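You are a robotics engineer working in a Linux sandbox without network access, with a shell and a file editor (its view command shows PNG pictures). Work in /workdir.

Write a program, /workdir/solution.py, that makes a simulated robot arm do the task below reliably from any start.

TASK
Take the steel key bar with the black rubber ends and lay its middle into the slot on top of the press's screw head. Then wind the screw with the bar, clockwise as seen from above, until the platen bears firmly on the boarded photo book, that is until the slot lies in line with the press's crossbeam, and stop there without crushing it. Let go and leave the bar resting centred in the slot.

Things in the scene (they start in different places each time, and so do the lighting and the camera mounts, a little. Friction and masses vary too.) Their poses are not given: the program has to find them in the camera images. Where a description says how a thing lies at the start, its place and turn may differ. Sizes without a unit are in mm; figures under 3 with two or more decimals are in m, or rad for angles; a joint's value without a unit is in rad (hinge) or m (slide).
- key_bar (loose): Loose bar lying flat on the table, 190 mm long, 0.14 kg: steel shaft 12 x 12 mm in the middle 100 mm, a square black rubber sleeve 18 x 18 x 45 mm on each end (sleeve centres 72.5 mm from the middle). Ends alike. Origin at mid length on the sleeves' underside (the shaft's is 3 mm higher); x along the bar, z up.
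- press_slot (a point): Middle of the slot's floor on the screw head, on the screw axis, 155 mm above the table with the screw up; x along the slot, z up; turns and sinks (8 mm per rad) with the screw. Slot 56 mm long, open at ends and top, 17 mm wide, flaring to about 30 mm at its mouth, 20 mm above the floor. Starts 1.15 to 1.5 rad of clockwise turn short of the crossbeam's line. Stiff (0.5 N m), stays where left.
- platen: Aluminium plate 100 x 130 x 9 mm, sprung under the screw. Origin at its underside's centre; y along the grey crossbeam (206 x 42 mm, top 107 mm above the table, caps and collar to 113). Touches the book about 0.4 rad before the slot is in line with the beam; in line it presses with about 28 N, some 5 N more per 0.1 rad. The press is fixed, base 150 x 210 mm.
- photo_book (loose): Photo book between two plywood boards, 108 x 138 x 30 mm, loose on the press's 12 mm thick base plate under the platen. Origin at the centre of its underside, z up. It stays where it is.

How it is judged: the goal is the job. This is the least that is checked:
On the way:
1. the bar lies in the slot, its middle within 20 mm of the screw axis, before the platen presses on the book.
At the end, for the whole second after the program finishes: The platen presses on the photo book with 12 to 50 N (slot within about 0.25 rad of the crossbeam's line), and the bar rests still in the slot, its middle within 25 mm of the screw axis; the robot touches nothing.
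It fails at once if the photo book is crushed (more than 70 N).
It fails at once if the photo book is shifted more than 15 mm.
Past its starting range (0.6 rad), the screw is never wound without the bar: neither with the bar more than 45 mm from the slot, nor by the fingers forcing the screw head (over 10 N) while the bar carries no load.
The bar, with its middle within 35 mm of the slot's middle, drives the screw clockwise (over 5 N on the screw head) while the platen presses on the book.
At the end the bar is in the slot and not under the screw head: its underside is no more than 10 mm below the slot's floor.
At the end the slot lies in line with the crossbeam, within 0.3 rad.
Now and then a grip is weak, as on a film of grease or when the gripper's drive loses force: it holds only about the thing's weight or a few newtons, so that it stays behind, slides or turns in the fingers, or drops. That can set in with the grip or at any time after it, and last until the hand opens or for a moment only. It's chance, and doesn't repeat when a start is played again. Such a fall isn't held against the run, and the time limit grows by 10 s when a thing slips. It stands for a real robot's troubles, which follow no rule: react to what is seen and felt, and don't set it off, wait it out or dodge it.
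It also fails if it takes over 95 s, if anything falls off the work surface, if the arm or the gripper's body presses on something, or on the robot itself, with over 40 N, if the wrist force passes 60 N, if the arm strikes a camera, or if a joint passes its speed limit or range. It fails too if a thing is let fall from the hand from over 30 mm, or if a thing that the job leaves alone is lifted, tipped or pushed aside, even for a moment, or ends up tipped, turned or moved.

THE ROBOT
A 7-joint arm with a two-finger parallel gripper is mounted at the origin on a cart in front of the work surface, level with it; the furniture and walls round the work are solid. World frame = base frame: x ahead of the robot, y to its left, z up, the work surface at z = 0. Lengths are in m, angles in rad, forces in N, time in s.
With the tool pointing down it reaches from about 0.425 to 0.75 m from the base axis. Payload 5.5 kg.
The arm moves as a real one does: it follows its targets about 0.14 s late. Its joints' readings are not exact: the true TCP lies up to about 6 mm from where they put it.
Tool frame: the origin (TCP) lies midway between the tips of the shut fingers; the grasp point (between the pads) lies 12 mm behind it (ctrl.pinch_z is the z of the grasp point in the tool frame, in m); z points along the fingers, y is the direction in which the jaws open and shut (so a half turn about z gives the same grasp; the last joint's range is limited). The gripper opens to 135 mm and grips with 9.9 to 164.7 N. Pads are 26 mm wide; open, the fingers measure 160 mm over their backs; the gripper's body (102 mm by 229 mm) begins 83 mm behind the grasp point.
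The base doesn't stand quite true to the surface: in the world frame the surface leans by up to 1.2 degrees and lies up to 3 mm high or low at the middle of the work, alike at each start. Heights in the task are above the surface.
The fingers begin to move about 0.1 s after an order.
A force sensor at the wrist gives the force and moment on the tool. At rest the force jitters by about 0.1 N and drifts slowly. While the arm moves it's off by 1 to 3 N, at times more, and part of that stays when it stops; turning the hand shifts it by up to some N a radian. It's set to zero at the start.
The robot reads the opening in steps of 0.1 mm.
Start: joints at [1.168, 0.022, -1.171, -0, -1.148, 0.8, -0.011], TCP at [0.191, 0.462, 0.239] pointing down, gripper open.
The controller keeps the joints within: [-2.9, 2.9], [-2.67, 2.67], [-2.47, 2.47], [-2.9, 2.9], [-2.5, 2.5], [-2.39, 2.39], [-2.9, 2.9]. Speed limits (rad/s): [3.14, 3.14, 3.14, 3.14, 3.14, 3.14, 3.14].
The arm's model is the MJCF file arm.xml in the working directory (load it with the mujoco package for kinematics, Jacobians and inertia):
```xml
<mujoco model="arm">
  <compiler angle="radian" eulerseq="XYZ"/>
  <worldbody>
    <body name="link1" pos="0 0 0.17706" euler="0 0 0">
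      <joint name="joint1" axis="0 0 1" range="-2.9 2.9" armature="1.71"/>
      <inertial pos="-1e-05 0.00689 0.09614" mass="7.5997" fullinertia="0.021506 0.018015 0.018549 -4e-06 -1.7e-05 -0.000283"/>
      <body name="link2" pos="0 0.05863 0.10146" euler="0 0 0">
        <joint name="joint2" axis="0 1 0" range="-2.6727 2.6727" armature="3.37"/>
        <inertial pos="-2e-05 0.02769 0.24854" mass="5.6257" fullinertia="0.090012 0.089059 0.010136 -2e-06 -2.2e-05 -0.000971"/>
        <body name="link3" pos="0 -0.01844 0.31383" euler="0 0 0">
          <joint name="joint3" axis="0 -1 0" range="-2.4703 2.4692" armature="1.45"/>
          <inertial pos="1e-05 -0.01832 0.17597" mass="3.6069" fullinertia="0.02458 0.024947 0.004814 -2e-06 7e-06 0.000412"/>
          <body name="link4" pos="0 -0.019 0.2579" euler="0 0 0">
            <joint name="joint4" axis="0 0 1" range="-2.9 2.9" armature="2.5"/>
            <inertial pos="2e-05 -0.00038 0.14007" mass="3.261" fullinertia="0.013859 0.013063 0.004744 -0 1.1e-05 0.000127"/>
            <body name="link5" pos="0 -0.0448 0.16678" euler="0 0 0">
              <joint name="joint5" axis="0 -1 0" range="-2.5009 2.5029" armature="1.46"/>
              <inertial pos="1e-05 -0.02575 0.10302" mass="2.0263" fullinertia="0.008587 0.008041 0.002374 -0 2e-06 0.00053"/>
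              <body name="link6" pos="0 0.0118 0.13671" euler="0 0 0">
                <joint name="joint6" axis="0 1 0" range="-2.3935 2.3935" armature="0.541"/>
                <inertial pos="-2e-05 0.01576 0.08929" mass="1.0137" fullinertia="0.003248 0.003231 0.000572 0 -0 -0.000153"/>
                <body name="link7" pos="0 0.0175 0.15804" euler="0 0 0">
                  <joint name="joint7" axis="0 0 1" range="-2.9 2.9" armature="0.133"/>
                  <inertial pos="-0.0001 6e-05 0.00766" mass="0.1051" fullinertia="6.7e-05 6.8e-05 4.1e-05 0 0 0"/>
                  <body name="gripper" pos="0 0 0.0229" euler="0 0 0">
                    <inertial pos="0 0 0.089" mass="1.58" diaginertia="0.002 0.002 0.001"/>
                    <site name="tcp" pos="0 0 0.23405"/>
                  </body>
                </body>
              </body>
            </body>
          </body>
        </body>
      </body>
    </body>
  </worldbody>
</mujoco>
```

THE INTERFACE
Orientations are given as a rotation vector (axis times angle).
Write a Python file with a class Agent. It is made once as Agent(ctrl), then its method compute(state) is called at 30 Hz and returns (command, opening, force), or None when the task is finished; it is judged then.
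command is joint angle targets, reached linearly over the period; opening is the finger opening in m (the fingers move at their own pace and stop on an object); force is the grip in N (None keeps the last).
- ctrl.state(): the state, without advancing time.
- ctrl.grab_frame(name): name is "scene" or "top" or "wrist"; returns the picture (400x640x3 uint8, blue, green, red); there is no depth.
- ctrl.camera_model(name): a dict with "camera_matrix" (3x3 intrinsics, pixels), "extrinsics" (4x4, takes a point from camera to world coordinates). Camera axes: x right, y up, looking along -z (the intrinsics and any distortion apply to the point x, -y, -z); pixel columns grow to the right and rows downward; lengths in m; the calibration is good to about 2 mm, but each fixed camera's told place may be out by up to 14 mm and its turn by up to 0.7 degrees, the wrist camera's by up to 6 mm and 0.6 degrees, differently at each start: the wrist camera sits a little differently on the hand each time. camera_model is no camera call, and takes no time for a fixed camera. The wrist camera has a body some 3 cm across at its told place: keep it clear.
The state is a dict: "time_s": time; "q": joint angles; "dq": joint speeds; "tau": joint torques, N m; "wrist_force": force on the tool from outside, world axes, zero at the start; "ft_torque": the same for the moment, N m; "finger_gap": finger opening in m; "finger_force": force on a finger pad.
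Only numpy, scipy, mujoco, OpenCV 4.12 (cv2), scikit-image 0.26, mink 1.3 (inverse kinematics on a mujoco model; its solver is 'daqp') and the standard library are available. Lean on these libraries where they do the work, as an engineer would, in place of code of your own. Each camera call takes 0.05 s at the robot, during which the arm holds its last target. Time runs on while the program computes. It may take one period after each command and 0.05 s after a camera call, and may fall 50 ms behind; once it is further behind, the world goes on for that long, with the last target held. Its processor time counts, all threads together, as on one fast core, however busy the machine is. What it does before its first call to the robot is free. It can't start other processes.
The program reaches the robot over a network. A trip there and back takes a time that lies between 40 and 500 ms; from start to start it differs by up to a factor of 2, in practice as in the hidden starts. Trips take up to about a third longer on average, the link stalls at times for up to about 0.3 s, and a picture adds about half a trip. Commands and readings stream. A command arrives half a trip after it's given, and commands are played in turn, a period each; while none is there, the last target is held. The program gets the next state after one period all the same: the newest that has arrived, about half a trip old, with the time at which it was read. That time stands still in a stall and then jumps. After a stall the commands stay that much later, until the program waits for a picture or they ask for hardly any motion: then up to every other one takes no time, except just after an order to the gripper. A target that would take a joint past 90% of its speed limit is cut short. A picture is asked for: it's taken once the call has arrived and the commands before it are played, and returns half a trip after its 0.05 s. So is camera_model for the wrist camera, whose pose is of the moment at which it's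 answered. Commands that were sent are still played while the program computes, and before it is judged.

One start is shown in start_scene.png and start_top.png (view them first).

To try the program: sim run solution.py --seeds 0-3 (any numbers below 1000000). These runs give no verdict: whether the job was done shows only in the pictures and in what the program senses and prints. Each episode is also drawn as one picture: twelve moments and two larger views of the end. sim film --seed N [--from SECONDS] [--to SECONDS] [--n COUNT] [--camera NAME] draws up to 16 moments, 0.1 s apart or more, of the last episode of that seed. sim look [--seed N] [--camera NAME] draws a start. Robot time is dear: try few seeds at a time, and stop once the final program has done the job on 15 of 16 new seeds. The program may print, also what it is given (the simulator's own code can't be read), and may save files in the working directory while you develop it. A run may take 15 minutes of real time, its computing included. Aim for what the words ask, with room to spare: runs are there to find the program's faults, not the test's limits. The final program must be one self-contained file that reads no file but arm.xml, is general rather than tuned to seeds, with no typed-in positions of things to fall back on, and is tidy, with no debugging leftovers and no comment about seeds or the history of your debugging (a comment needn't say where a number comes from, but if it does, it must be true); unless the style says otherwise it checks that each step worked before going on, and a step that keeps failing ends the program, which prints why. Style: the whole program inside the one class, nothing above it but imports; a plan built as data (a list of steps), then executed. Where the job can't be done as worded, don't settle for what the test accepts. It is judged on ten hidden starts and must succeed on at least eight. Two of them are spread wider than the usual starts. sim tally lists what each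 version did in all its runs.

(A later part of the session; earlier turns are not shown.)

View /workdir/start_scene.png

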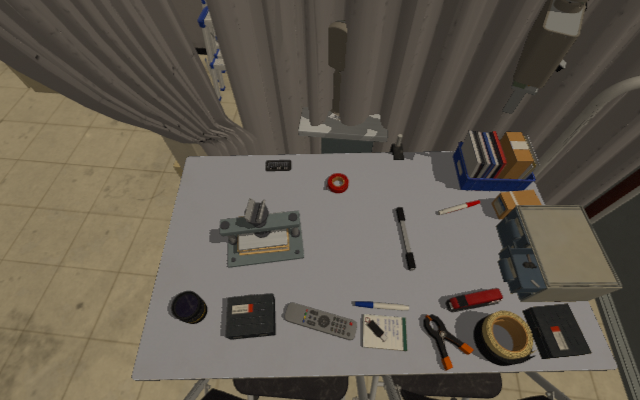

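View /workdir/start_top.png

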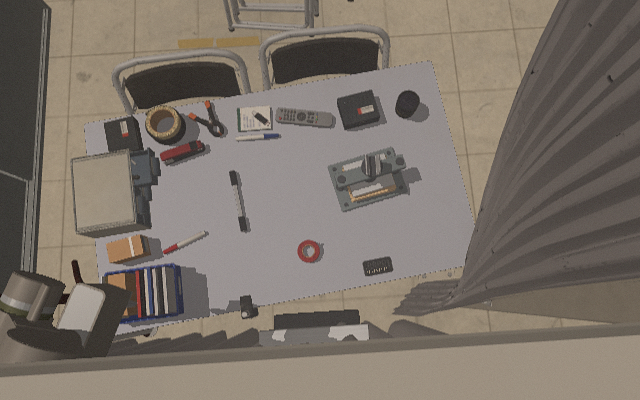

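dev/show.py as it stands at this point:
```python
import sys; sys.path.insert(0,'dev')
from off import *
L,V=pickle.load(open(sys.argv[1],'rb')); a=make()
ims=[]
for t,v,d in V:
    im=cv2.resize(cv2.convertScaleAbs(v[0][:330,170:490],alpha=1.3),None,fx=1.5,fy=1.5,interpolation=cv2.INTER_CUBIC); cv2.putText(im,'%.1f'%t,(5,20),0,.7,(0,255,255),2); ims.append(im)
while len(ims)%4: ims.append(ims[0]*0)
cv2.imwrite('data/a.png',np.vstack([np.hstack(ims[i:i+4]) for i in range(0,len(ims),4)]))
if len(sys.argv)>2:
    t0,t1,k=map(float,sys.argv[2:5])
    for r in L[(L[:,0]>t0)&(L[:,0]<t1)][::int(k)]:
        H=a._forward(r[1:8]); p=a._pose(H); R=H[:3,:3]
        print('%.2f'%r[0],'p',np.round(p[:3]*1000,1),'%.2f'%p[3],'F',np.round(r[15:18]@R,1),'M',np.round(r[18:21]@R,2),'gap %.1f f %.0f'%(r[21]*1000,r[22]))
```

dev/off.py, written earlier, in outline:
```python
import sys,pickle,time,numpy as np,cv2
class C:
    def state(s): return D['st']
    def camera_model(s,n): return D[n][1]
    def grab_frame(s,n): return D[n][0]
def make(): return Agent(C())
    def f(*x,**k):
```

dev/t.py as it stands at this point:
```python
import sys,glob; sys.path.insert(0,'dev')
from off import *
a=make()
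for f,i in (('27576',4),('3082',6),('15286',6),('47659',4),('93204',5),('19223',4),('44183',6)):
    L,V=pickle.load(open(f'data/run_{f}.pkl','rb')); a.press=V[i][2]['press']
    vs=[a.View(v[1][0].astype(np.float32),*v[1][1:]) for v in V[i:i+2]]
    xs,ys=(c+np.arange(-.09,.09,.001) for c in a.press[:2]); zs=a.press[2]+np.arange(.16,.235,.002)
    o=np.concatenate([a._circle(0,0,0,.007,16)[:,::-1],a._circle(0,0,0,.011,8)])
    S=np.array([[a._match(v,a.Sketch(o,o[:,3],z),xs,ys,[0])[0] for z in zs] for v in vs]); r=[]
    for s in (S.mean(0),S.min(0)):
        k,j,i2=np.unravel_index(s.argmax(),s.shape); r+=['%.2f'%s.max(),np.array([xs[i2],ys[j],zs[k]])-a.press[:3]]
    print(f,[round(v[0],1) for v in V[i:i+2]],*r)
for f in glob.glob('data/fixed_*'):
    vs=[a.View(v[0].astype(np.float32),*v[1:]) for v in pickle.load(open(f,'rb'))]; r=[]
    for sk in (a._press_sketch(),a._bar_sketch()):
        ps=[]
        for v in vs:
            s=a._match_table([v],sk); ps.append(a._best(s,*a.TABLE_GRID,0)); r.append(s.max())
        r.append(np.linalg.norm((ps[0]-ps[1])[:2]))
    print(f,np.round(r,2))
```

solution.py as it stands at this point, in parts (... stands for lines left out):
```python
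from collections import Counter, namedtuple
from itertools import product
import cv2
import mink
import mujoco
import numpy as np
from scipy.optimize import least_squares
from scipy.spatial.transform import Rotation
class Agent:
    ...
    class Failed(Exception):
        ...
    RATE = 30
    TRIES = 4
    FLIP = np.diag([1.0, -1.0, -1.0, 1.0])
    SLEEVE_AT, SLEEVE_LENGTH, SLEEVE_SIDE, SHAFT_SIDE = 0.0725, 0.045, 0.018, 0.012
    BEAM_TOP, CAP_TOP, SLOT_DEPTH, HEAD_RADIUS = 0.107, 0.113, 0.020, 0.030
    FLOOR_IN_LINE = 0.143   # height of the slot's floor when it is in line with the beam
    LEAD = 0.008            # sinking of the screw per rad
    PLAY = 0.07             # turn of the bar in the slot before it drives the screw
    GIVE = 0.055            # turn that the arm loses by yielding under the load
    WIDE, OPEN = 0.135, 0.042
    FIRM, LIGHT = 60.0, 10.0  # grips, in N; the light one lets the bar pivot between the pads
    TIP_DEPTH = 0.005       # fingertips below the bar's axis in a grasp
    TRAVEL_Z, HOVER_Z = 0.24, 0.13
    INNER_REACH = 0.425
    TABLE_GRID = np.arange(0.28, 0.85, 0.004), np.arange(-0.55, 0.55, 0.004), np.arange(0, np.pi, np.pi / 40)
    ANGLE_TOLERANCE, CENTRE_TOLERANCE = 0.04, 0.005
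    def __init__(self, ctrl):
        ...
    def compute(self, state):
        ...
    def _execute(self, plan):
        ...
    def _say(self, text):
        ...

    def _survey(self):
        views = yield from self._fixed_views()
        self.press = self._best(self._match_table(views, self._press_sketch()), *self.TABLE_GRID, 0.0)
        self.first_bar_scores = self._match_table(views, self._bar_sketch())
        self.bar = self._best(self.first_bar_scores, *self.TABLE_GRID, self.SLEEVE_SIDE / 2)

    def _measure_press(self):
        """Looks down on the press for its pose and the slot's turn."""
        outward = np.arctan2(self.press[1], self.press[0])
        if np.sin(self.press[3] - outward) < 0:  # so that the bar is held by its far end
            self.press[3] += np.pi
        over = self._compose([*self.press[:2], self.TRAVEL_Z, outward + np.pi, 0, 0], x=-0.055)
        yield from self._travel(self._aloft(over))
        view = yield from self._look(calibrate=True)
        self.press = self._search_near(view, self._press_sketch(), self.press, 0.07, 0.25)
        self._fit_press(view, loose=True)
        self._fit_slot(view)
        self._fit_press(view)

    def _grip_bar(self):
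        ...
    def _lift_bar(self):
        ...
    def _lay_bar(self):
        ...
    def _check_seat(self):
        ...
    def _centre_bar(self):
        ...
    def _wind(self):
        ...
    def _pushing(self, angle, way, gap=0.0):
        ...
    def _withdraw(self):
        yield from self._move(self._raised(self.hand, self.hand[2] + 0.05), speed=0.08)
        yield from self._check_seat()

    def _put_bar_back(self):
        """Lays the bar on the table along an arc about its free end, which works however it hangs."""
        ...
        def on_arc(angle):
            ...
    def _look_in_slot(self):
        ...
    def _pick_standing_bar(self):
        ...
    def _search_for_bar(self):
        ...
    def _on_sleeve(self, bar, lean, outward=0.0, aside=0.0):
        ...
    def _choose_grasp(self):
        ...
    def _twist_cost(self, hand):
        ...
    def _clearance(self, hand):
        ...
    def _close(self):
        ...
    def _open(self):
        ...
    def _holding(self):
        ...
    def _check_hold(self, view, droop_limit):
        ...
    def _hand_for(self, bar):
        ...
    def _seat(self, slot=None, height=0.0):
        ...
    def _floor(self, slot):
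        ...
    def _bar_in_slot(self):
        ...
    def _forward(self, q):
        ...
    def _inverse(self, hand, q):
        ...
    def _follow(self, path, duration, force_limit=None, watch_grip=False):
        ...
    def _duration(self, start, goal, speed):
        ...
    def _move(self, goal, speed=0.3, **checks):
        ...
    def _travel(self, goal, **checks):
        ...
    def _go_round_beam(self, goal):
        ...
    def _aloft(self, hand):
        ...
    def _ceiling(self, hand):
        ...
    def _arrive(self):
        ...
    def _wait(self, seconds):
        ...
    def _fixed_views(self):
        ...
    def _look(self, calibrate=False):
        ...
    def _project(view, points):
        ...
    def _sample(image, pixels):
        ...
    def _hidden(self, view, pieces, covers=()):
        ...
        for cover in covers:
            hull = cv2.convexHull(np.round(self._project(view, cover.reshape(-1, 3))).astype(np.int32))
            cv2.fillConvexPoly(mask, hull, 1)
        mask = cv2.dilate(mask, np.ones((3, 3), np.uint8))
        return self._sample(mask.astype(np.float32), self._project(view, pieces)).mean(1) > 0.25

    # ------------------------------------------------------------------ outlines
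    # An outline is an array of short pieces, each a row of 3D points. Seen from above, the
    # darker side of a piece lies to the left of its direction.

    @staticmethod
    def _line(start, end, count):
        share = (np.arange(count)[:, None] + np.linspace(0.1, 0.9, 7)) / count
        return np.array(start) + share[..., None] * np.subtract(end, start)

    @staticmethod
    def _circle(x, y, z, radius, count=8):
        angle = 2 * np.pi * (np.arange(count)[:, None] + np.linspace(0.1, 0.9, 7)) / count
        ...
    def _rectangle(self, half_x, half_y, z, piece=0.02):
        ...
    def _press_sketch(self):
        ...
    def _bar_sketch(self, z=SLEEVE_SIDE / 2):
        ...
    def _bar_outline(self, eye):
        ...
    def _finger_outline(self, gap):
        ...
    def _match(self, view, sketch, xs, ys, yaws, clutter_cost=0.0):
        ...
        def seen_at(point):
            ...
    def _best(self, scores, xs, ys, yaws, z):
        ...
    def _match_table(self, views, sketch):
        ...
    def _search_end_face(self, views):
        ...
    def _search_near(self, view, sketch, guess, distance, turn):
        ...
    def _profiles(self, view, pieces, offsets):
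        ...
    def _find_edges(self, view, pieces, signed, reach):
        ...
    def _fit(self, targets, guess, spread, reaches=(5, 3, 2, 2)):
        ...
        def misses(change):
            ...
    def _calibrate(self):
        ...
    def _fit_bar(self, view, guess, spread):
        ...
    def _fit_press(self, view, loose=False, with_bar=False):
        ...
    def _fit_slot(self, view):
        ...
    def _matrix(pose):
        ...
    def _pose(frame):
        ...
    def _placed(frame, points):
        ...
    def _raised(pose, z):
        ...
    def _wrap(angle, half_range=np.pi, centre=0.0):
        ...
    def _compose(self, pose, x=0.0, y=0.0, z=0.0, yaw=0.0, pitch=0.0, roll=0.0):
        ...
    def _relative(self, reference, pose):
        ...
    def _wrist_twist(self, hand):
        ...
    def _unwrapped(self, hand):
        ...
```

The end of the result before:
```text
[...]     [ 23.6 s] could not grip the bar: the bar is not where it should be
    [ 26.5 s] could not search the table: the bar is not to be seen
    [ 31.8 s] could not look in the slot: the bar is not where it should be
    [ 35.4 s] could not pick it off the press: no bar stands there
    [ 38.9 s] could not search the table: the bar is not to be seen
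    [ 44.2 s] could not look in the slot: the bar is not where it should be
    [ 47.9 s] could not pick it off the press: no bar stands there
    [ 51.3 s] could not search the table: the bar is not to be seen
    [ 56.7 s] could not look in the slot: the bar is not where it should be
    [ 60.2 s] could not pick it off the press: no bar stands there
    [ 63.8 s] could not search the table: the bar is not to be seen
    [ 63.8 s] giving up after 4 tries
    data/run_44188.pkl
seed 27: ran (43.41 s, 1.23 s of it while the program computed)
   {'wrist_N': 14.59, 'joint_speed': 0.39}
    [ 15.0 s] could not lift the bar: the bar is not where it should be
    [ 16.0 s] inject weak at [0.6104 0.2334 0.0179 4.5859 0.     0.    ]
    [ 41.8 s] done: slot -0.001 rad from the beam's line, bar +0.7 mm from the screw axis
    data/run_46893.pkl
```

```bash
cd /workdir; python dev/show.py data/run_46893.pkl 12.8 15.5 4; cp data/a.png data/b.png; python dev/show.py data/run_44188.pkl 14 22 6;  sim film --seed 26 --from 14.5 --to 24 --n 16
```

View /workdir/data/a.png

```text
12.81 p [610.  231.1   0.4] -1.70 F [-0.2 -0.3  0.1] M [ 0.01  0.04 -0.01] gap 42.0 f 0
12.93 p [610.1 230.9   0.4] -1.70 F [-0.2 -0.2  0.2] M [-0.    0.04  0.02] gap 42.0 f 0
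13.09 p [610.3 230.3   0.4] -1.70 F [-0.1 -0.2  0.2] M [ 0.03  0.03 -0.01] gap 40.6 f 0
13.22 p [610.3 230.2   0.4] -1.70 F [-0.7 -2.4  1.8] M [-0.55  0.15 -0.02] gap 18.5 f 1
13.36 p [610.3 230.2   0.4] -1.70 F [-0.7 -0.5  0.4] M [-0.06  0.11 -0.04] gap 17.3 f 60
13.48 p [610.3 230.2   0.4] -1.70 F [-0.   0.2  0.8] M [ 0.15 -0.02 -0.04] gap 17.8 f 17
13.63 p [610.3 230.2   0.4] -1.70 F [-0.1  0.3  0.6] M [ 0.16 -0.03 -0.06] gap 17.9 f 14
13.77 p [610.3 230.2   0.4] -1.70 F [-0.   0.3  0.6] M [ 0.15 -0.03 -0.07] gap 17.9 f 14
13.88 p [610.3 230.2   0.4] -1.70 F [-0.   0.3  0.6] M [ 0.16 -0.02 -0.06] gap 17.9 f 14
14.03 p [610.3 230.2   0.4] -1.70 F [-0.1  0.3  0.6] M [ 0.14 -0.03 -0.07] gap 17.9 f 14
14.16 p [610.3 230.2   0.4] -1.70 F [-0.1  0.3  0.7] M [ 0.14 -0.02 -0.08] gap 17.9 f 14
15.12 p [610.3 230.2  25.3] -1.70 F [-0.1 -0.3 -1.3] M [-0.01 -0.03 -0.  ] gap 17.8 f 14
15.25 p [610.3 230.2  25.3] -1.70 F [-0.2 -0.2 -1.3] M [ 0.02 -0.03 -0.01] gap 17.8 f 14
15.38 p [610.3 230.2  25.3] -1.70 F [-0.1 -0.2 -1.3] M [ 0.   -0.05 -0.01] gap 17.8 f 14
14.19 p [687.4 242.8  23.7] 2.83 F [-0.1 -0.  -1.6] M [-0.    0.07  0.  ] gap 17.5 f 60
14.40 p [687.3 242.8  23.8] 2.83 F [-0.1 -0.1 -1.9] M [-0.02  0.05  0.  ] gap 17.5 f 60
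14.59 p [687.3 242.8  23.8] 2.83 F [-0.1 -0.1 -1.8] M [0.01 0.05 0.01] gap 17.5 f 60
14.80 p [687.  242.7  28.5] 2.83 F [ 0.6  0.6 -3.1] M [ 0.    0.07 -0.01] gap 17.5 f 60
14.96 p [687.1 242.7  51.8] 2.83 F [-1.4  1.7 -3.2] M [0.01 0.08 0.01] gap 17.5 f 60
15.17 p [684.9 242.  108.3] 2.83 F [ 0.9 -1.5  0.3] M [0.02 0.01 0.01] gap 17.9 f 10
15.39 p [685.8 242.3 184.9] 2.83 F [-1.4  0.1  1.8] M [-0.01 -0.13  0.01] gap 18.0 f 1
15.60 p [685.6 242.3 234.2] 2.83 F [0.  1.4 0.4] M [-0.01 -0.01  0.02] gap 17.9 f 1
15.80 p [686.1 242.5 245. ] 2.83 F [0.3 0.4 0.2] M [-0.01 -0.04 -0.01] gap 17.9 f 0
15.98 p [686.5 242.6 241.5] 2.83 F [ 0.2 -0.1 -0.4] M [-0.01 -0.04  0.01] gap 17.9 f 0
16.20 p [686.9 242.7 240.3] 2.83 F [ 0.2  0.2 -0.4] M [ 0.   -0.08 -0.  ] gap 17.9 f 0
16.40 p [677.3 242.9 237.8] 2.82 F [-2.8  0.8  0.5] M [ 0.02  0.13 -0.01] gap 17.9 f 0
16.59 p [647.6 252.6 238.2] 2.82 F [ 0.7 -1.4  1.8] M [-0.02  0.12 -0.02] gap 17.9 f 0
16.80 p [595.  270.3 239. ] 2.82 F [ 1.7  1.2 -0.7] M [-0.02 -0.07 -0.  ] gap 17.9 f 0
17.00 p [550.6 284.8 239.5] 2.82 F [0.7 0.9 1.7] M [-0.03 -0.15 -0.01] gap 17.9 f 0
17.19 p [530.8 291.6 239.1] 2.83 F [0.2 0.3 1.2] M [-0.01 -0.12  0.02] gap 17.9 f 0
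17.40 p [527.4 294.2 220.2] 2.83 F [-1.4 -1.1  1.8] M [-0.04 -0.03 -0.01] gap 17.9 f 0
17.60 p [526.8 294.3 187.5] 2.83 F [ 0.   0.8 -1.5] M [-0.02 -0.02  0.  ] gap 17.9 f 0
17.80 p [526.4 294.5 173.5] 2.83 F [ 0.3 -0.1 -0.6] M [-0.02 -0.04 -0.  ] gap 17.9 f 0
17.99 p [526.7 294.7 173. ] 2.83 F [-0.1  0.1 -0.4] M [-0.01 -0.03  0.  ] gap 17.9 f 0
18.20 p [530.9 294.7 173.1] 2.83 F [ 0.5 -0.  -0.7] M [-0.01 -0.1   0.  ] gap 17.9 f 0
18.40 p [541.6 291.2 172.2] 2.83 F [ 0.  -1.  -0.3] M [-0.01 -0.06 -0.  ] gap 17.9 f 0
18.59 p [553.4 286.7 170.3] 2.83 F [ 0.5  0.1 -1.2] M [-0.01 -0.03  0.01] gap 17.9 f 0
18.80 p [568.8 281.4 166.7] 2.83 F [-0.2 -0.1  0.4] M [-0.02 -0.03 -0.  ] gap 17.9 f 0
18.99 p [584.8 276.2 161.2] 2.83 F [ 0.5 -0.2  0.6] M [-0.02 -0.03  0.02] gap 17.9 f 0
19.20 p [603.4 270.2 152.2] 2.83 F [-1.1 -0.5 -0.1] M [ 0.   -0.04  0.01] gap 17.9 f 0
19.40 p [621.3 264.5 140.5] 2.83 F [-1.2  0.7  0.4] M [-0.   -0.03  0.  ] gap 17.9 f 0
19.58 p [636.8 259.4 127.2] 2.83 F [ 0.7  0.  -0.2] M [-0.03 -0.02  0.  ] gap 17.9 f 0
19.79 p [652.  254.1 109.7] 2.83 F [-0.8  0.2 -1. ] M [-0.03 -0.    0.02] gap 17.9 f 0
19.98 p [661.4 249.2  92.1] 2.83 F [-0.4  0.4  0.2] M [ 0.06 -0.08  0.  ] gap 17.9 f 0
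20.20 p [674.1 246.7  71.6] 2.83 F [-0.4  0.3  0.3] M [-0.01 -0.02 -0.  ] gap 17.9 f 0
20.40 p [683.4 245.4  55.5] 2.83 F [-0.1  0.6 -0.1] M [-0.01 -0.05  0.01] gap 17.9 f 0
20.60 p [688.3 244.2  39.3] 2.83 F [ 0.2 -0.4 -0.8] M [ 0.01 -0.03  0.  ] gap 17.9 f 0
20.79 p [689.2 243.   24. ] 2.83 F [-0.3  0.6 -1.4] M [-0.01 -0.01 -0.  ] gap 17.9 f 0
20.99 p [689.8 242.5  12.4] 2.83 F [-0.1  0.2 -0.5] M [-0.01 -0.02 -0.01] gap 17.9 f 0
21.17 p [690.  242.3   5.6] 2.83 F [ 0.5 -0.1 -0.1] M [-0.01 -0.02  0.01] gap 17.9 f 0
21.38 p [690.  242.3   1.3] 2.83 F [ 0.4 -0.1 -0.2] M [-0.03 -0.01 -0.  ] gap 17.9 f 0
21.57 p [690.  242.3   0.8] 2.83 F [0.1 0.1 0. ] M [-0.02 -0.03  0.  ] gap 17.9 f 0
21.79 p [690.  242.3   0.7] 2.83 F [ 0.  -0.   0.1] M [-0.02 -0.03 -0.  ] gap 20.3 f 0
21.98 p [690.  242.3   0.7] 2.83 F [ 0.1 -0.   0. ] M [-0.03 -0.02 -0.01] gap 41.2 f 0
picture: /workdir/pics/part_2_26.png
```

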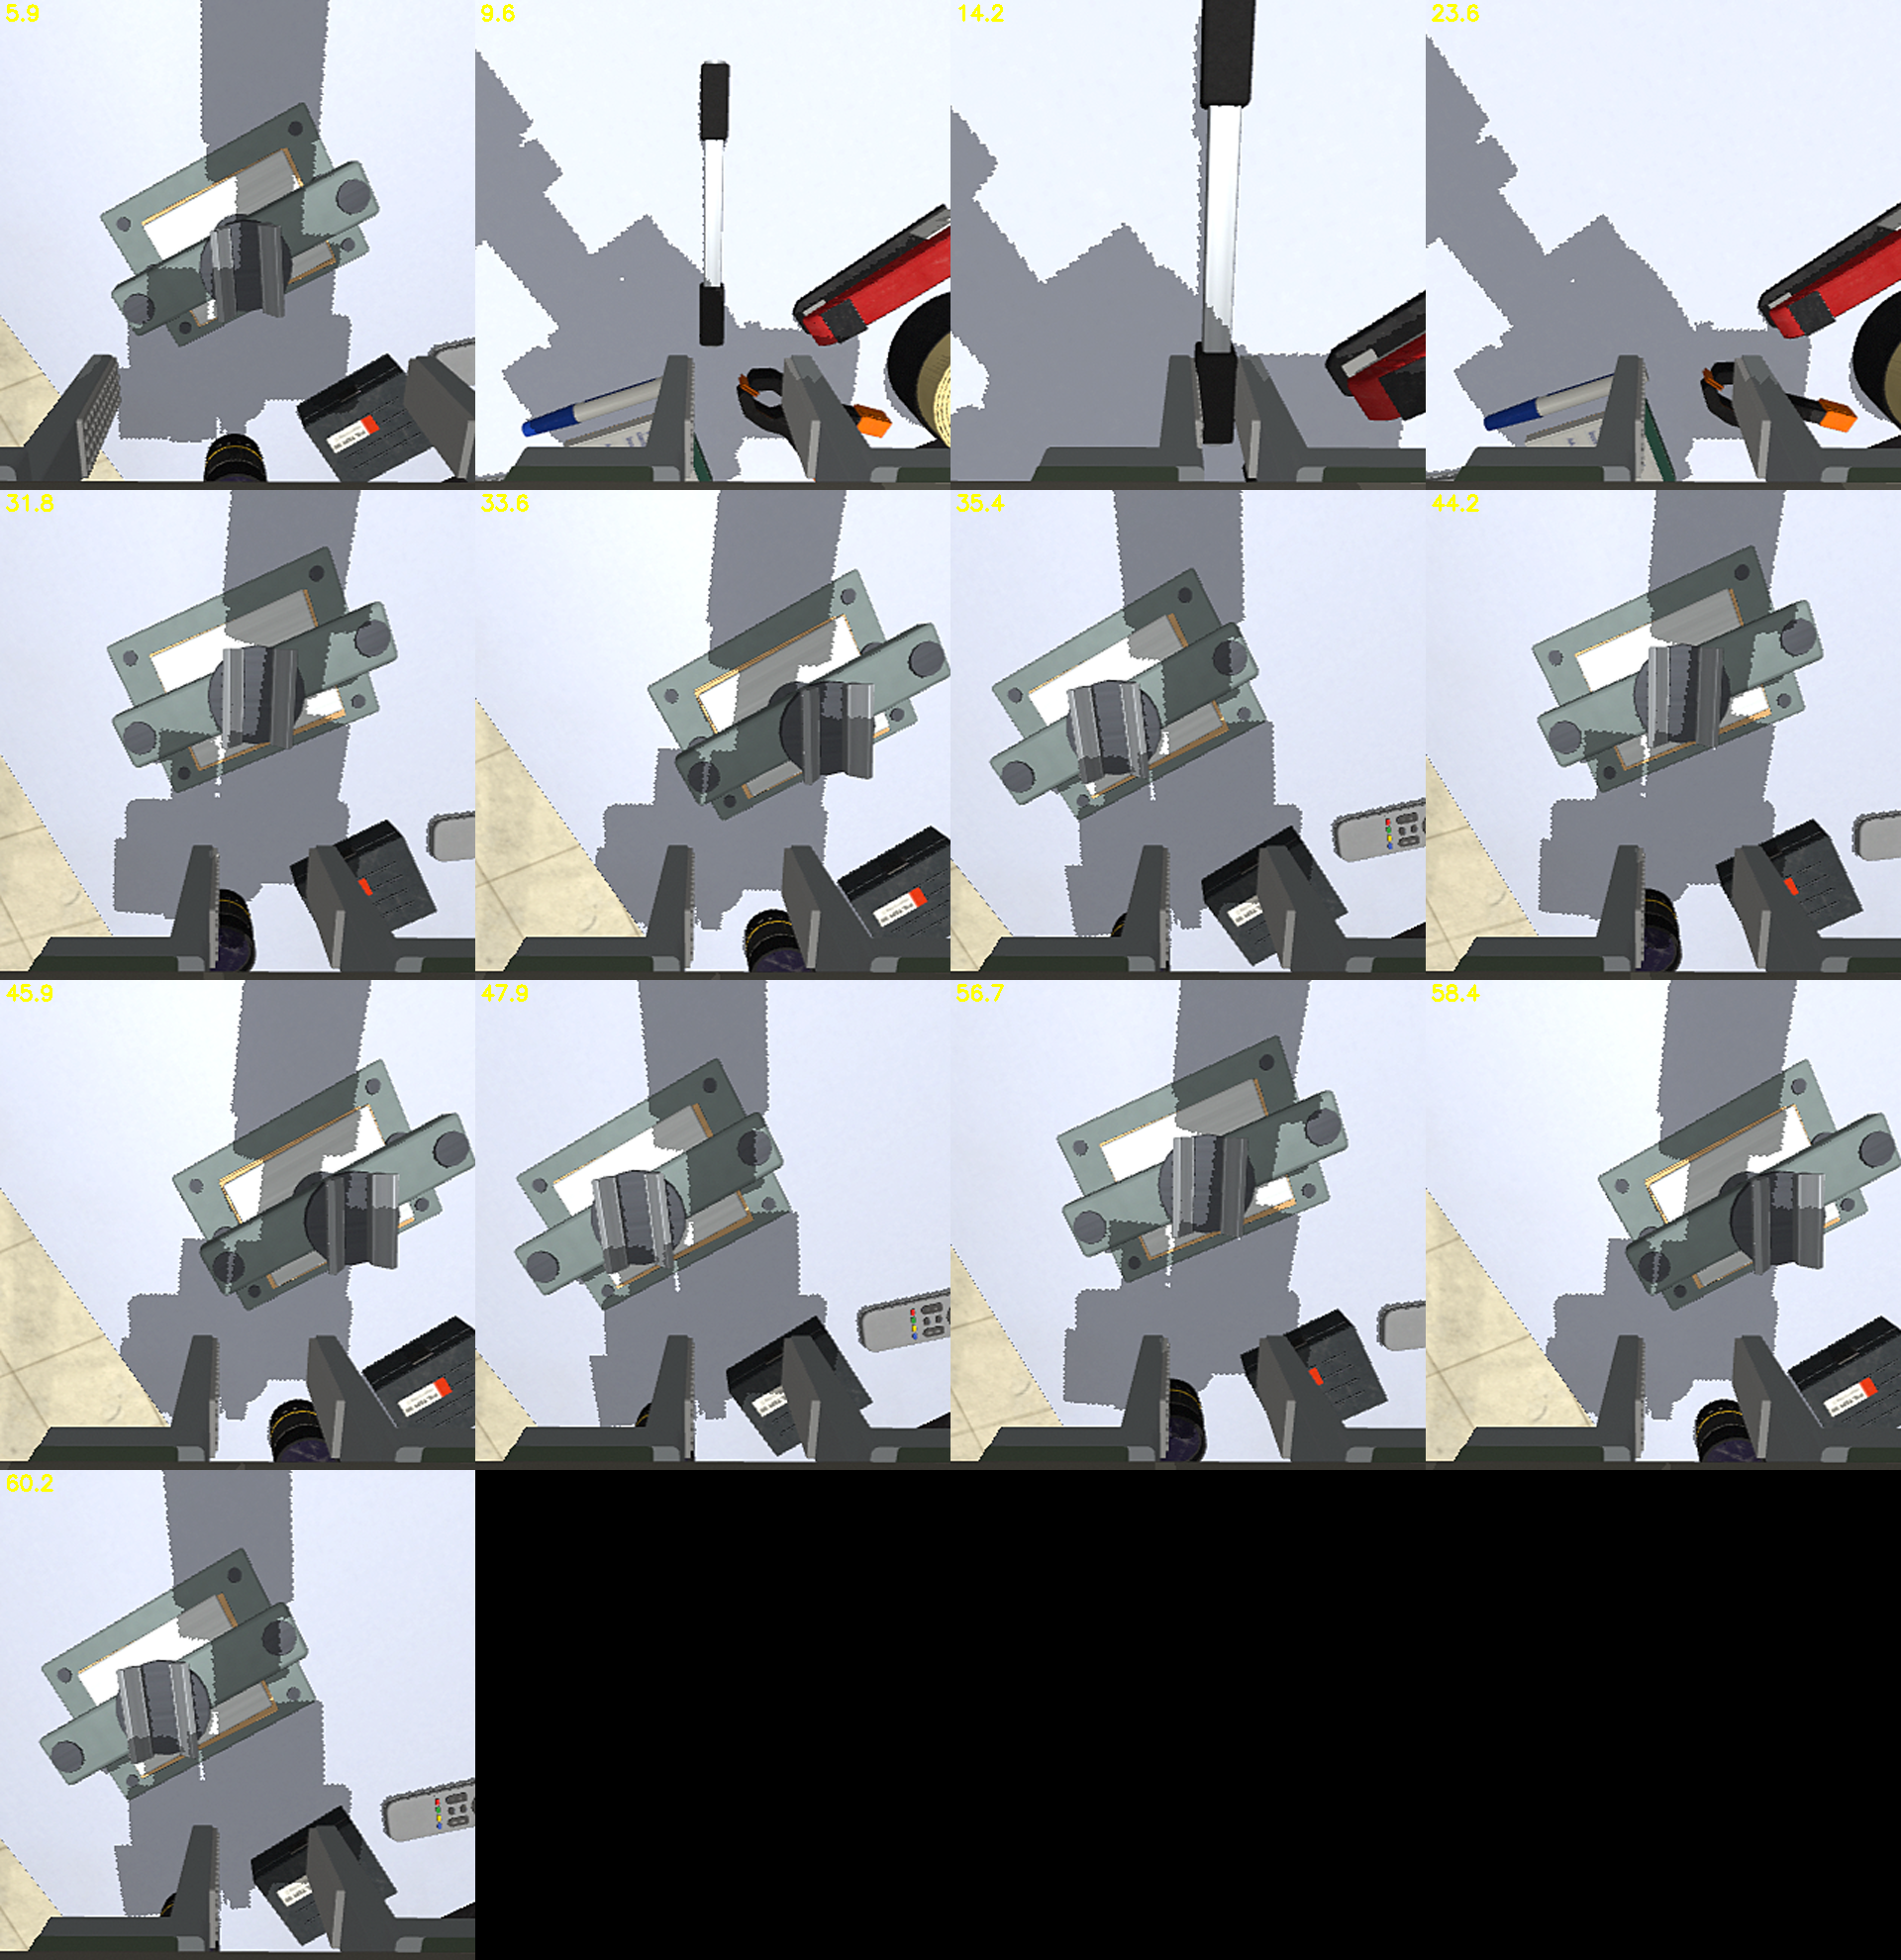

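View /workdir/pics/part_2_26.png

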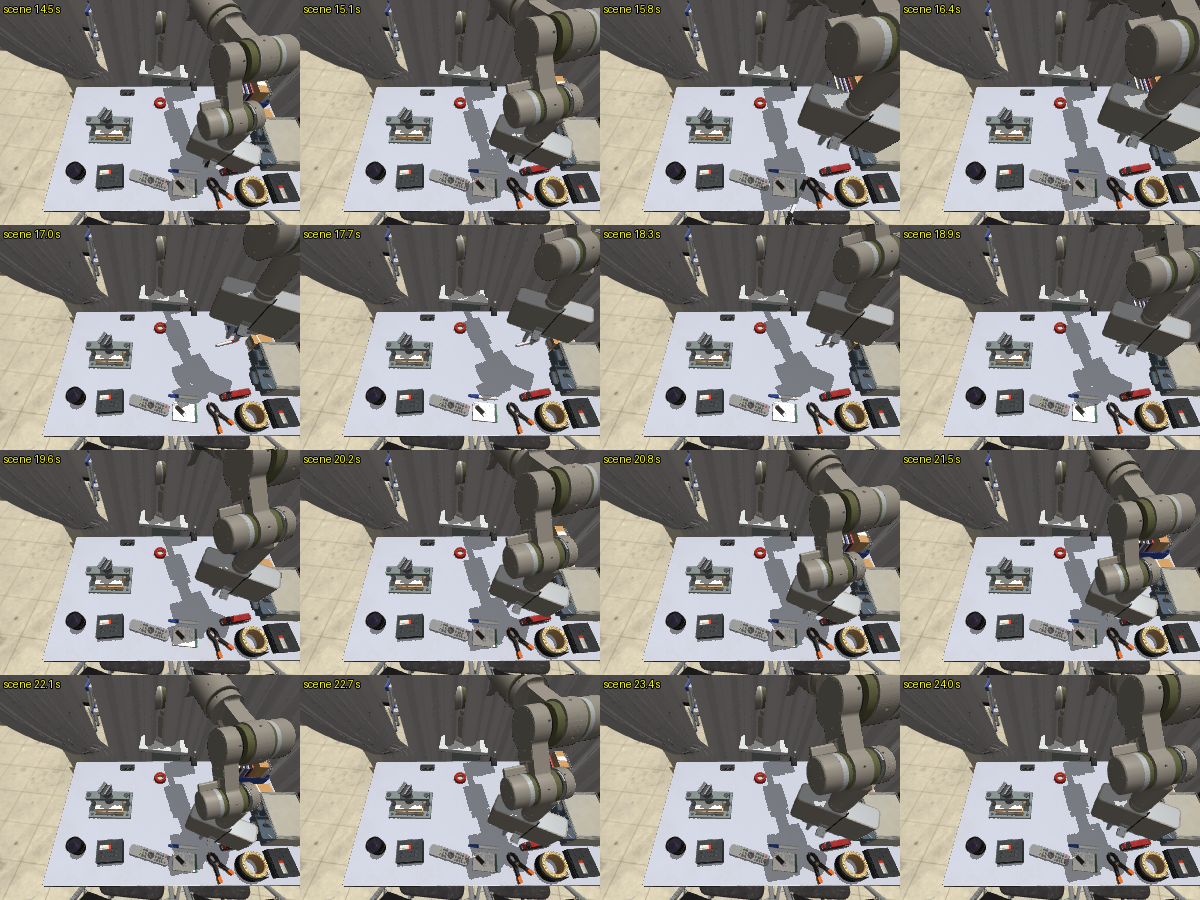

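```bash
cd /workdir; cat > dev/t.py <<'E'
import sys,glob; sys.path.insert(0,'dev')
from off import *
a=make()
for f in '37047 68946 94746 45080 49400 65297 86096 40466 29811 74681 46618 84971 41949'.split():
    L,V=pickle.load(open(f'data/run_{f}.pkl','rb')); P=V[-1][2]['press']; t0,t1=V[-3][0],V[-2][0]
    R=L[(L[:,0]>t0)&(L[:,0]<t1)]; z=L[L[:,0]>t1][:5].mean(0); out=[]
    for r in R:
        H=a._forward(r[1:8]); F=r[15:18]-z[15:18]; d=H[:3,3]-P[:3]
        out.append((a._wrap(a._pose(H)[3]-P[3]),r[20]-z[20]+d[0]*F[1]-d[1]*F[0],r[22]))
    o=np.array(out); free=np.median(o[(o[:,0]<.7)&(o[:,0]>.35),1]); end=np.median(o[(o[:,0]<-.10)&(o[:,2]>1),1])
    print(f,'free %.2f Nm, end %.2f Nm -> platen %.0f N'%(free,end,(end-free)/.008))
E
python dev/t.py
python - <<'E'
s=open('solution.py').read()
def rep(a,b,new):
    global s
    i=s.index(a); j=s.index(b,i); s=s[:i]+new+s[j:]
def sub(a,b):
    global s
    assert a in s,a; s=s.replace(a,b)
rep("        self.press = self._best(self._match_table","    def _measure_press",'''        press_scores = self._match_table(views, self._press_sketch())
        self.first_bar_scores = self._match_table(views, self._bar_sketch())
        if press_scores.max() < 0.15 or self.first_bar_scores.max() < 0.4:
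            raise self.Failed("the press and the bar are not both to be seen")
        self.press = self._best(press_scores, *self.TABLE_GRID, 0.0)
        self.bar = self._best(self.first_bar_scores, *self.TABLE_GRID, self.SLEEVE_SIDE / 2)

''')
sub('''speed=0.08)
        yield from self._check_seat()
''','''speed=0.08)
        yield from self._check_seat()
        if abs(self.slot) > 2 * self.ANGLE_TOLERANCE or abs(self._bar_in_slot()[0]) > 2 * self.CENTRE_TOLERANCE:
            raise self.Failed("the bar has moved")
''')
sub("    # An outline is an array of short pieces, each a row of 3D points. Seen from above, the\n    # darker side of a piece lies to the left of its direction.\n","    # An outline is an array of short pieces, each a row of 3D points. Seen from above, the\n    # darker side of a piece lies to the left of its direction. A sketch is an outline for a\n    # search, with points around it that should be bare and the height of its origin.\n    # Sizes that the task does not give were measured in wrist pictures.\n")
open('solution.py','w').write(s)
E
sed -n '425,800p' solution.py; awk 'length>120' solution.py | wc -l
```

```text
37047 free 0.42 Nm, end 0.70 Nm -> platen 35 N
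68946 free 0.48 Nm, end 0.68 Nm -> platen 25 N
94746 free 0.50 Nm, end 0.69 Nm -> platen 24 N
45080 free 0.48 Nm, end 0.68 Nm -> platen 26 N
49400 free 0.53 Nm, end 0.70 Nm -> platen 20 N
65297 free 0.53 Nm, end 0.69 Nm -> platen 20 N
86096 free 0.48 Nm, end 0.71 Nm -> platen 30 N
40466 free 0.44 Nm, end 0.69 Nm -> platen 32 N
29811 free 0.43 Nm, end 0.67 Nm -> platen 31 N
74681 free 0.49 Nm, end 0.70 Nm -> platen 26 N
46618 free 0.43 Nm, end 0.68 Nm -> platen 32 N
84971 free 0.46 Nm, end 0.70 Nm -> platen 30 N
41949 free 0.46 Nm, end 0.69 Nm -> platen 30 N
        if np.abs(self._forward(solution) - target).max() > 0.01 or np.abs(solution - q).max() > 0.09:
            raise self.Failed("the pose is out of the arm's reach")
        return solution

    def _follow(self, path, duration, force_limit=None, watch_grip=False):
        """Moves the hand along path(0..1).

        It backs off if the wrist feels more than the limit, and brakes if the grip goes slack.
        """
        rest_force = np.array(self.state["wrist_force"])
        progress, pace = 0.0, 1.0
        while progress < 1 and pace > 0:
            progress = min(1.0, progress + pace / (duration * self.RATE))
            hand = path((1 - np.cos(np.pi * progress)) / 2)
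            self.q, self.hand = self._inverse(hand, self.q), hand
            yield
            if force_limit and np.linalg.norm(self.state["wrist_force"] - rest_force) > force_limit:
                yield from self._move(self._pose(self._forward(self.state["q"])))
                raise self.Failed("the hand met resistance")
            if pace < 1 or (watch_grip and self.state["finger_force"] < self.FIRM / 2):
                pace -= 0.1
        if pace < 1:
            raise self.Failed("the grip has gone slack")

    def _duration(self, start, goal, speed):
        change = np.abs(goal - start)
        distance = np.linalg.norm(change[:3])
        turn = max(*change[3:], abs(self._wrist_twist(goal) - self._wrist_twist(start)))
        return max(0.2, distance / speed, 2.2 * np.sqrt(distance), turn / 1.2, 0.9 * np.sqrt(turn))

    def _move(self, goal, speed=0.3, **checks):
        start, goal = self.hand, self._unwrapped(goal)
        yield from self._follow(lambda u: start + u * (goal - start), self._duration(start, goal, speed), **checks)

    def _travel(self, goal, **checks):
        """Goes up, over and down, clear of the press, unless the goal is close by."""
        if np.linalg.norm(goal[:2] - self.hand[:2]) > 0.04 or abs(self._unwrapped(goal)[3] - self.hand[3]) > 0.5:
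            for waypoint in (self._aloft(self.hand), self._aloft(goal)):
                if np.abs(self._unwrapped(waypoint) - self.hand).max() > 0.005:
                    yield from self._move(waypoint, **checks)
        if np.abs(self._unwrapped(goal) - self.hand).max() > 1e-4:
            yield from self._move(goal, **checks)

    def _go_round_beam(self, goal):
        """Takes a bar that may hang from the fingers away from the press and past the beam's end."""
        along, across = self._relative(self.press, self.hand)[:2]
        yield from self._travel(self._aloft(self.hand))
        if abs(along) < 0.13:
            across = np.copysign(max(abs(across), 0.07), across)
            for x in (along, np.copysign(0.15, self._relative(self.press, goal)[0])):
                waypoint = np.r_[self._compose(self.press, x, across)[:3], self.hand[3:]]
                yield from self._travel(self._aloft(waypoint))

    def _aloft(self, hand):
        return self._raised(hand, min(self.TRAVEL_Z, self._ceiling(hand)))

    def _ceiling(self, hand):
        """The height to which the hand can be raised before the arm is nearly stretched."""
        shoulder_height, stretch, hand_length = 0.2785, 0.865, 0.415
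        up = hand_length * self._matrix(hand)[:3, 2]
        return shoulder_height - up[2] + np.sqrt(max(0, stretch ** 2 - np.sum((hand[:2] + up[:2]) ** 2)))

    def _arrive(self):
        """Waits, for a while at most, until the arm has caught up with its target."""
        for _ in range(round(1.5 * self.RATE)):
            if np.linalg.norm(self._forward(self.state["q"])[:3, 3] - self.hand[:3]) < 0.001:
                return
            yield

    def _wait(self, seconds):
        for _ in range(round(seconds * self.RATE)):
            yield

    # ------------------------------------------------------------------ pictures

    def _fixed_views(self):
        """Pictures from the fixed cameras, with the arm out of their way."""
        yield from self._travel(self.home)
        views = []
        for name in ("top", "scene"):
            told = self.ctrl.camera_model(name)
            views.append(self.View(self.ctrl.grab_frame(name).astype(np.float32),
                                   np.array(told["camera_matrix"]), np.array(told["extrinsics"]), None, None))
        return views

    def _look(self, calibrate=False):
        """A wrist picture, taken once the arm has come to rest."""
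        yield from self._wait(0.4)
        image = self.ctrl.grab_frame("wrist").astype(np.float32)
        self.state = self.ctrl.state()
        hand, gap = self._forward(self.state["q"]), self.state["finger_gap"]
        if calibrate:
            self.finger_views[1:] = [self.View(image, self.wrist_intrinsics, self.told_mount, None, gap)]
            self._calibrate()
        return self.View(image, self.wrist_intrinsics, hand @ self.mount, hand, gap)

    @staticmethod
    def _project(view, points):
        local = (points - view.camera[:3, 3]) @ view.camera[:3, :3] * [1, -1, -1]
        return (local[..., :2] / local[..., 2:]) @ view.intrinsics[:2, :2].T + view.intrinsics[:2, 2]

    @staticmethod
    def _sample(image, pixels):
        grid = pixels.reshape(-1, pixels.shape[-2], 2).astype(np.float32)
        values = cv2.remap(image, grid, None, cv2.INTER_LINEAR, borderMode=cv2.BORDER_REPLICATE)
        return values.reshape(pixels.shape[:-1] + image.shape[2:])

    def _hidden(self, view, pieces, covers=()):
        """Which pieces of outline lie outside the picture, or behind the hand or a convex cover."""
        covers = list(covers)
        if view.hand is not None:
            inner, outer = view.gap / 2, view.gap / 2 + 0.014
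            boxes = [((-0.013, 0.013), (side * inner, side * outer), (0, 0.07)) for side in (1, -1)]
            boxes.append(((-0.03, 0.013), (-0.2, 0.2), (0.07, 0.1)))
            covers += [self._placed(view.hand, np.array(list(product(*box)))) for box in boxes]
        mask = np.ones(view.image.shape[:2], np.uint8)
        mask[1:-1, 1:-1] = 0
        for cover in covers:
            hull = cv2.convexHull(np.round(self._project(view, cover.reshape(-1, 3))).astype(np.int32))
            cv2.fillConvexPoly(mask, hull, 1)
        mask = cv2.dilate(mask, np.ones((3, 3), np.uint8))
        return self._sample(mask.astype(np.float32), self._project(view, pieces)).mean(1) > 0.25

    # ------------------------------------------------------------------ outlines
    # An outline is an array of short pieces, each a row of 3D points. Seen from above, the
    # darker side of a piece lies to the left of its direction. A sketch is an outline for a
    # search, with points around it that should be bare and the height of its origin.
    # Sizes that the task does not give were measured in wrist pictures.

    @staticmethod
    def _line(start, end, count):
        share = (np.arange(count)[:, None] + np.linspace(0.1, 0.9, 7)) / count
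        return np.array(start) + share[..., None] * np.subtract(end, start)

    @staticmethod
    def _circle(x, y, z, radius, count=8):
        angle = 2 * np.pi * (np.arange(count)[:, None] + np.linspace(0.1, 0.9, 7)) / count
        return np.stack([x + radius * np.cos(angle), y + radius * np.sin(angle), np.full_like(angle, z)], -1)

    def _rectangle(self, half_x, half_y, z, piece=0.02):
        corners = np.array([(-half_x, -half_y, z), (half_x, -half_y, z), (half_x, half_y, z), (-half_x, half_y, z)])
        return np.concatenate([self._line(a, b, max(1, round(np.linalg.norm(b - a) / piece)))
                               for a, b in zip(corners, np.roll(corners, -1, 0))])

    def _press_sketch(self):
        platen = self._rectangle(0.067, 0.052, 0.052)[:, ::-1]
        beam = self._rectangle(0.103, 0.021, self.BEAM_TOP)
        outline = np.concatenate([self._rectangle(0.105, 0.075, 0.012, 0.025),
                                  platen[np.abs(platen[:, 3, 1]) > 0.025], beam[np.abs(beam[:, 3, 0]) > 0.03],
                                  *[self._circle(x, 0, self.CAP_TOP, 0.012) for x in (-0.0875, 0.0875)],
                                  self._circle(0, 0, 0.153, self.HEAD_RADIUS, 10)])
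        return self.Sketch(outline, self._rectangle(0.135, 0.105, 0.012, 0.04)[:, 3], 0.0)

    def _bar_sketch(self, z=SLEEVE_SIDE / 2):
        sleeve = self._rectangle(self.SLEEVE_LENGTH / 2, self.SLEEVE_SIDE / 2, 0.002, 0.008)
        outline = np.concatenate([sleeve + (x, 0, 0) for x in (-self.SLEEVE_AT, self.SLEEVE_AT)])
        return self.Sketch(outline, self._rectangle(0.115, 0.028, 0.002, 0.025)[:, 3], z)

    def _bar_outline(self, eye):
        """The silhouettes of the sleeves, whose edges are rounded, from a point in the bar's frame."""
        half_side, half_length, top, lines = 0.0089, 0.0221, 0.008, []
        for centre, side in product((-self.SLEEVE_AT, self.SLEEVE_AT), (1, -1)):
            y, z = side * half_side, -top if side * eye[1] > half_side else top
            lines.append(self._line((centre + side * 0.021, y, z), (centre - side * 0.021, y, z), 4))
            x = centre + side * half_length
            z = self.SHAFT_SIDE / 2 if side * (eye[0] - x) > 0 else top
            lines.append(self._line((x, -side * 0.006, z), (x, side * 0.006, z), 2))
        return np.concatenate(lines)

    def _finger_outline(self, gap):
        lines, inner = [], gap / 2
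        for side in (1, -1):
            edges = [self._line((0.013, inner + 0.0115, 0), (0.013, inner + 0.004, 0), 2),
                     self._line((0.013, inner + 0.0144, 0.06), (0.013, inner + 0.012, 0), 5),
                     self._line((0.013, inner + 0.040, 0.07), (0.013, inner + 0.018, 0.07), 2),
                     self._line((0.010, inner, 0.0012), (-0.011, inner, 0.0012), 2),
                     self._line((-0.012, inner, 0.003), (-0.012, inner, 0.036), 3)]
            lines.append((np.concatenate(edges) * [1, side, 1])[:, ::side])
        return np.concatenate(lines)

    # ------------------------------------------------------------------ searching

    def _match(self, view, sketch, xs, ys, yaws, clutter_cost=0.0):
        """How well the sketch agrees with the picture's edges, at each (yaw, y, x) of a level grid."""
        step = xs[1] - xs[0]
        margin = int(np.linalg.norm(sketch.surround[:, :2], axis=1).max() / step) + 2
        grid = np.meshgrid(*[a[0] + step * np.arange(-margin, len(a) + margin) for a in (xs, ys)])
        shade = cv2.GaussianBlur(np.log(view.image.mean(2) + 15), (0, 0), 0.6)
        slopes = {}
        for level in np.unique(sketch.outline[:, 0, 2]):
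            plan = self._sample(shade, self._project(view, np.dstack([*grid, 0 * grid[0] + sketch.z + level])))
            dy, dx = np.gradient(cv2.GaussianBlur(plan, (0, 0), 0.8))
            size = np.hypot(dx, dy)
            slopes[round(level, 4)] = np.array([dx, dy, size]) / (size + 0.06)

        def seen_at(point):
            column, row = np.round(point[:2] / step).astype(int) + margin
            return slopes[round(point[2], 4)][:, row:row + len(ys), column:column + len(xs)]

        scores = np.zeros((len(yaws), len(ys), len(xs)), np.float32)
        for score, yaw in zip(scores, yaws):
            turn = self._matrix([0, 0, 0, yaw, 0, 0])
            for piece in self._placed(turn, sketch.outline):
                along = piece[-1, :2] - piece[0, :2]
                tx, ty = (along / np.linalg.norm(along) / len(sketch.outline)).tolist()
                dx, dy, _ = seen_at(piece[3])
                score += ty * dx - tx * dy
            for point in self._placed(turn, sketch.surround):
                score -= clutter_cost / len(sketch.surround) * seen_at(point)[2]
        return scores

    def _best(self, scores, xs, ys, yaws, z):
        k, j, i = np.unravel_index(scores.argmax(), scores.shape)
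        return np.array([xs[i], ys[j], z, yaws[k], 0, 0])

    def _match_table(self, views, sketch):
        return np.max([self._match(view, sketch, *self.TABLE_GRID, clutter_cost=0.5) for view in views], 0)

    def _search_end_face(self, views):
        """The point around the screw head at which the views show a steel end in its black rim."""
        outline = np.concatenate([self._circle(0, 0, 0, 0.007, 16)[:, ::-1], self._circle(0, 0, 0, 0.011)])
        xs, ys = (centre + np.arange(-0.09, 0.09, 0.001) for centre in self.press[:2])
        heights = self.press[2] + np.arange(0.16, 0.235, 0.002)
        scores = np.array([np.min([self._match(view, self.Sketch(outline, outline[:, 3], z), xs, ys, [0])[0]
                                   for view in views], 0) for z in heights])
        if scores.max() < 0.44:
            raise self.Failed("no bar stands there")
        k, j, i = np.unravel_index(scores.argmax(), scores.shape)
        return np.array([xs[i], ys[j], heights[k]])

    def _search_near(self, view, sketch, guess, distance, turn):
        xs, ys = (centre + np.arange(-distance, distance, 0.002) for centre in guess[:2])
        yaws = guess[3] + np.arange(-turn, turn, 0.03)
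        return self._best(self._match(view, sketch, xs, ys, yaws), xs, ys, yaws, sketch.z)

    # ------------------------------------------------------------------ fitting

    def _profiles(self, view, pieces, offsets):
        """Pixels and normals of the pieces, and their mean colour at offsets to their right."""
        pixels = self._project(view, pieces)
        tangent = np.gradient(pixels, axis=1)
        normal = tangent[..., ::-1] * [-1, 1] / np.linalg.norm(tangent, axis=-1, keepdims=True)
        colours = self._sample(view.image, pixels[:, :, None] + normal[:, :, None] * offsets[:, None]).mean(1)
        return pixels, normal, colours

    def _find_edges(self, view, pieces, signed, reach):
        """The edge near each piece: its pixels, its normals and whether there is one."""
        offsets = np.arange(-reach - 1, reach + 1.1, 0.25)
        pixels, normal, colours = self._profiles(view, pieces, offsets)
        rise = (colours[:, 6:] - colours[:, :-6]).mean(2)
        level = (colours[:, 6:] + colours[:, :-6]).mean(2) / 2
        strength = np.where(signed[:, None], rise, np.abs(rise)) / np.sqrt((level + 10) * (level.mean(1)[:, None] + 10))
        offsets = offsets[3:-3]
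        best = (strength * np.exp(-0.5 * (offsets / reach) ** 2)).argmax(1)
        found = (strength[np.arange(len(best)), best] > 0.08) & (best > 0) & (best < len(offsets) - 1)
        return pixels + normal * offsets[best, None, None], normal, found

    def _fit(self, targets, guess, spread, reaches=(5, 3, 2, 2)):
        """Corrects a pose until the outlines (view, pieces, signed) lie on the pictures' edges.

        Returns the pose and the share of the pieces that then lie on an edge.
        """
        base, spread, change = self._matrix(guess), np.array(spread), np.zeros(6)

        def misses(change):
            frame = base @ self._matrix(change * spread)
            return np.concatenate([((self._project(view, self._placed(frame, pieces)) - at) * normal).sum(2).mean(1)[found]
                                   for (view, pieces, _), (at, normal, found) in zip(targets, edges)])

        for reach in reaches:
            frame = base @ self._matrix(change * spread)
            edges = [self._find_edges(view, self._placed(frame, pieces), signed, reach) for view, pieces, signed in targets]
            change = least_squares(lambda c: np.r_[misses(c), 0.5 * c], change, loss="soft_l1",
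                                   f_scale=reach / 5, max_nfev=8, ftol=1e-4).x
        share = (np.abs(misses(change)) < 1.0).sum() / sum(len(pieces) for _, pieces, _ in targets)
        return self._compose(guess, *(change * spread)), share

    def _calibrate(self):
        """Finds where the wrist camera really sits from where the fingers appear."""
        targets = [(view, self._finger_outline(view.gap)) for view in self.finger_views]
        span = np.linspace(-0.01, 0.01, 21)
        shifts = np.array(list(product(span, span, span[::2])))
        scores = np.zeros(len(shifts))
        for view, pieces in targets:
            normal = self._profiles(view, pieces, np.zeros(1))[1][:, 3]
            slope = np.dstack(np.gradient(cv2.GaussianBlur(np.log(view.image.mean(2) + 15), (0, 0), 1.3))[::-1])
            slope /= np.linalg.norm(slope, axis=2, keepdims=True) + 0.02
            along = (self._sample(slope, self._project(view, pieces[:, 3] + shifts[:, None])) * normal).sum(2)
            scores += np.maximum(along, -0.6 * along).sum(1)
        lens = self.told_mount[:3, 3]
        fits = [(view, pieces - lens, np.zeros(len(pieces), bool)) for view, pieces in targets]
        pose, share = self._fit(fits, [*(lens + shifts[scores.argmax()]), 0, 0, 0], [0.004] * 3 + [0.005] * 3, (3, 2, 2))
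        if share >= 0.5:
            self.mount = np.linalg.inv(self._matrix(pose) @ self._matrix([*-lens, 0, 0, 0])) @ self.told_mount

    def _fit_bar(self, view, guess, spread):
        frame = self._matrix(guess)
        outline = self._bar_outline(self._placed(np.linalg.inv(frame), view.camera[:3, 3]))
        outline = outline[~self._hidden(view, self._placed(frame, outline))]
        if len(outline) < 8:
            raise self.Failed("the bar is out of sight")
        pose, share = self._fit([(view, outline, np.ones(len(outline), bool))], guess, spread)
        if share < 0.7:
            raise self.Failed("the bar is not where it should be")
        return pose

    def _fit_press(self, view, loose=False, with_bar=False):
        frame, floor = self._matrix(self.press), self._floor(self.slot)
        walls = self._placed(self._matrix([0, 0, floor, self.slot, 0, 0]),
                             np.array(list(product((-0.028, 0.028), (-0.021, 0.021), (0, self.SLOT_DEPTH)))))
        disc = self._circle(0, 0, floor, self.HEAD_RADIUS, 24)
        beam = self._rectangle(0.103, 0.021, self.BEAM_TOP - 0.001)
        caps = [self._circle(x, 0, self.CAP_TOP, 0.012) for x in (-0.0875, 0.0875)]
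        bolts = [self._circle(x, y, 0.016, 0.0064, 4) for x, y in product((-0.0877, 0.0877), (-0.0578, 0.0578))]
        base = self._rectangle(0.105, 0.075, 0.011)
        covers = [self._placed(frame, walls)]
        if with_bar:
            box = np.array(list(product((-0.096, 0.096), (-0.01, 0.01), (-0.009, 0.009))))
            covers.append(self._placed(self._matrix(self.bar), box))
        outline, signed = [], []
        for part, dark in [(disc, True), *[(c, True) for c in caps], (beam, False), *[(b, True) for b in bolts], (base, False)]:
            placed = self._placed(frame, part)
            outline.append(part[~self._hidden(view, placed, covers)])
            signed += [dark] * len(outline[-1])
            covers.append(placed)
        spread = [0.01, 0.01, 0.01, 0.05, 0.012, 0.012] if loose else [0.003, 0.003, 0.003, 0.01, 0.004, 0.004]
        pose, share = self._fit([(view, np.concatenate(outline), np.array(signed))], self.press, spread,
                                (7, 5, 3, 2) if loose else (4, 2, 2))
        if share < 0.5:
            raise self.Failed("the press is not where it should be")
        self.press = pose

    def _fit_slot(self, view):
        """Finds the empty slot's turn as the direction along which its walls show the sharpest stripes."""
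        angles = self.slot + np.arange(-0.6, 0.6, 0.008)
        strips = np.array([[[(x, side * y, 0) for x in np.linspace(-0.024, 0.024, 33)]
                            for y in np.arange(0.006, 0.0235, 0.0005)] for side in (1, -1)])
        shade, frame = np.log(view.image.mean(2) + 15), self._matrix(self.press)
        scores = []
        for angle in angles:
            walls = frame @ self._matrix([0, 0, self._floor(self.slot) + 0.015, angle, 0, 0])
            rise = np.diff(self._sample(shade, self._project(view, self._placed(walls, strips))), axis=1)
            scores.append(((rise / (np.abs(rise) + 0.05)).mean(2) ** 2).sum())
        scores = np.convolve(scores, np.hanning(7), "same")
        if scores.max() < 3 * np.median(scores):
            raise self.Failed("the slot is not to be seen")
        self.slot = angles[scores.argmax()]

    # ------------------------------------------------------------------ poses

    @staticmethod
    def _matrix(pose):
        frame = np.eye(4)
        frame[:3, :3] = Rotation.from_euler("ZYX", pose[3:]).as_matrix()
        frame[:3, 3] = pose[:3]
        return frame

    @staticmethod
    def _pose(frame):
        return np.r_[frame[:3, 3], Rotation.from_matrix(frame[:3, :3]).as_euler("ZYX")]

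    @staticmethod
    def _placed(frame, points):
        return points @ frame[:3, :3].T + frame[:3, 3]

    @staticmethod
    def _raised(pose, z):
        return np.r_[pose[:2], z, pose[3:]]

    @staticmethod
    def _wrap(angle, half_range=np.pi, centre=0.0):
        return (angle - centre + half_range) % (2 * half_range) - half_range + centre

    def _compose(self, pose, x=0.0, y=0.0, z=0.0, yaw=0.0, pitch=0.0, roll=0.0):
        return self._pose(self._matrix(pose) @ self._matrix([x, y, z, yaw, pitch, roll]))

6
```

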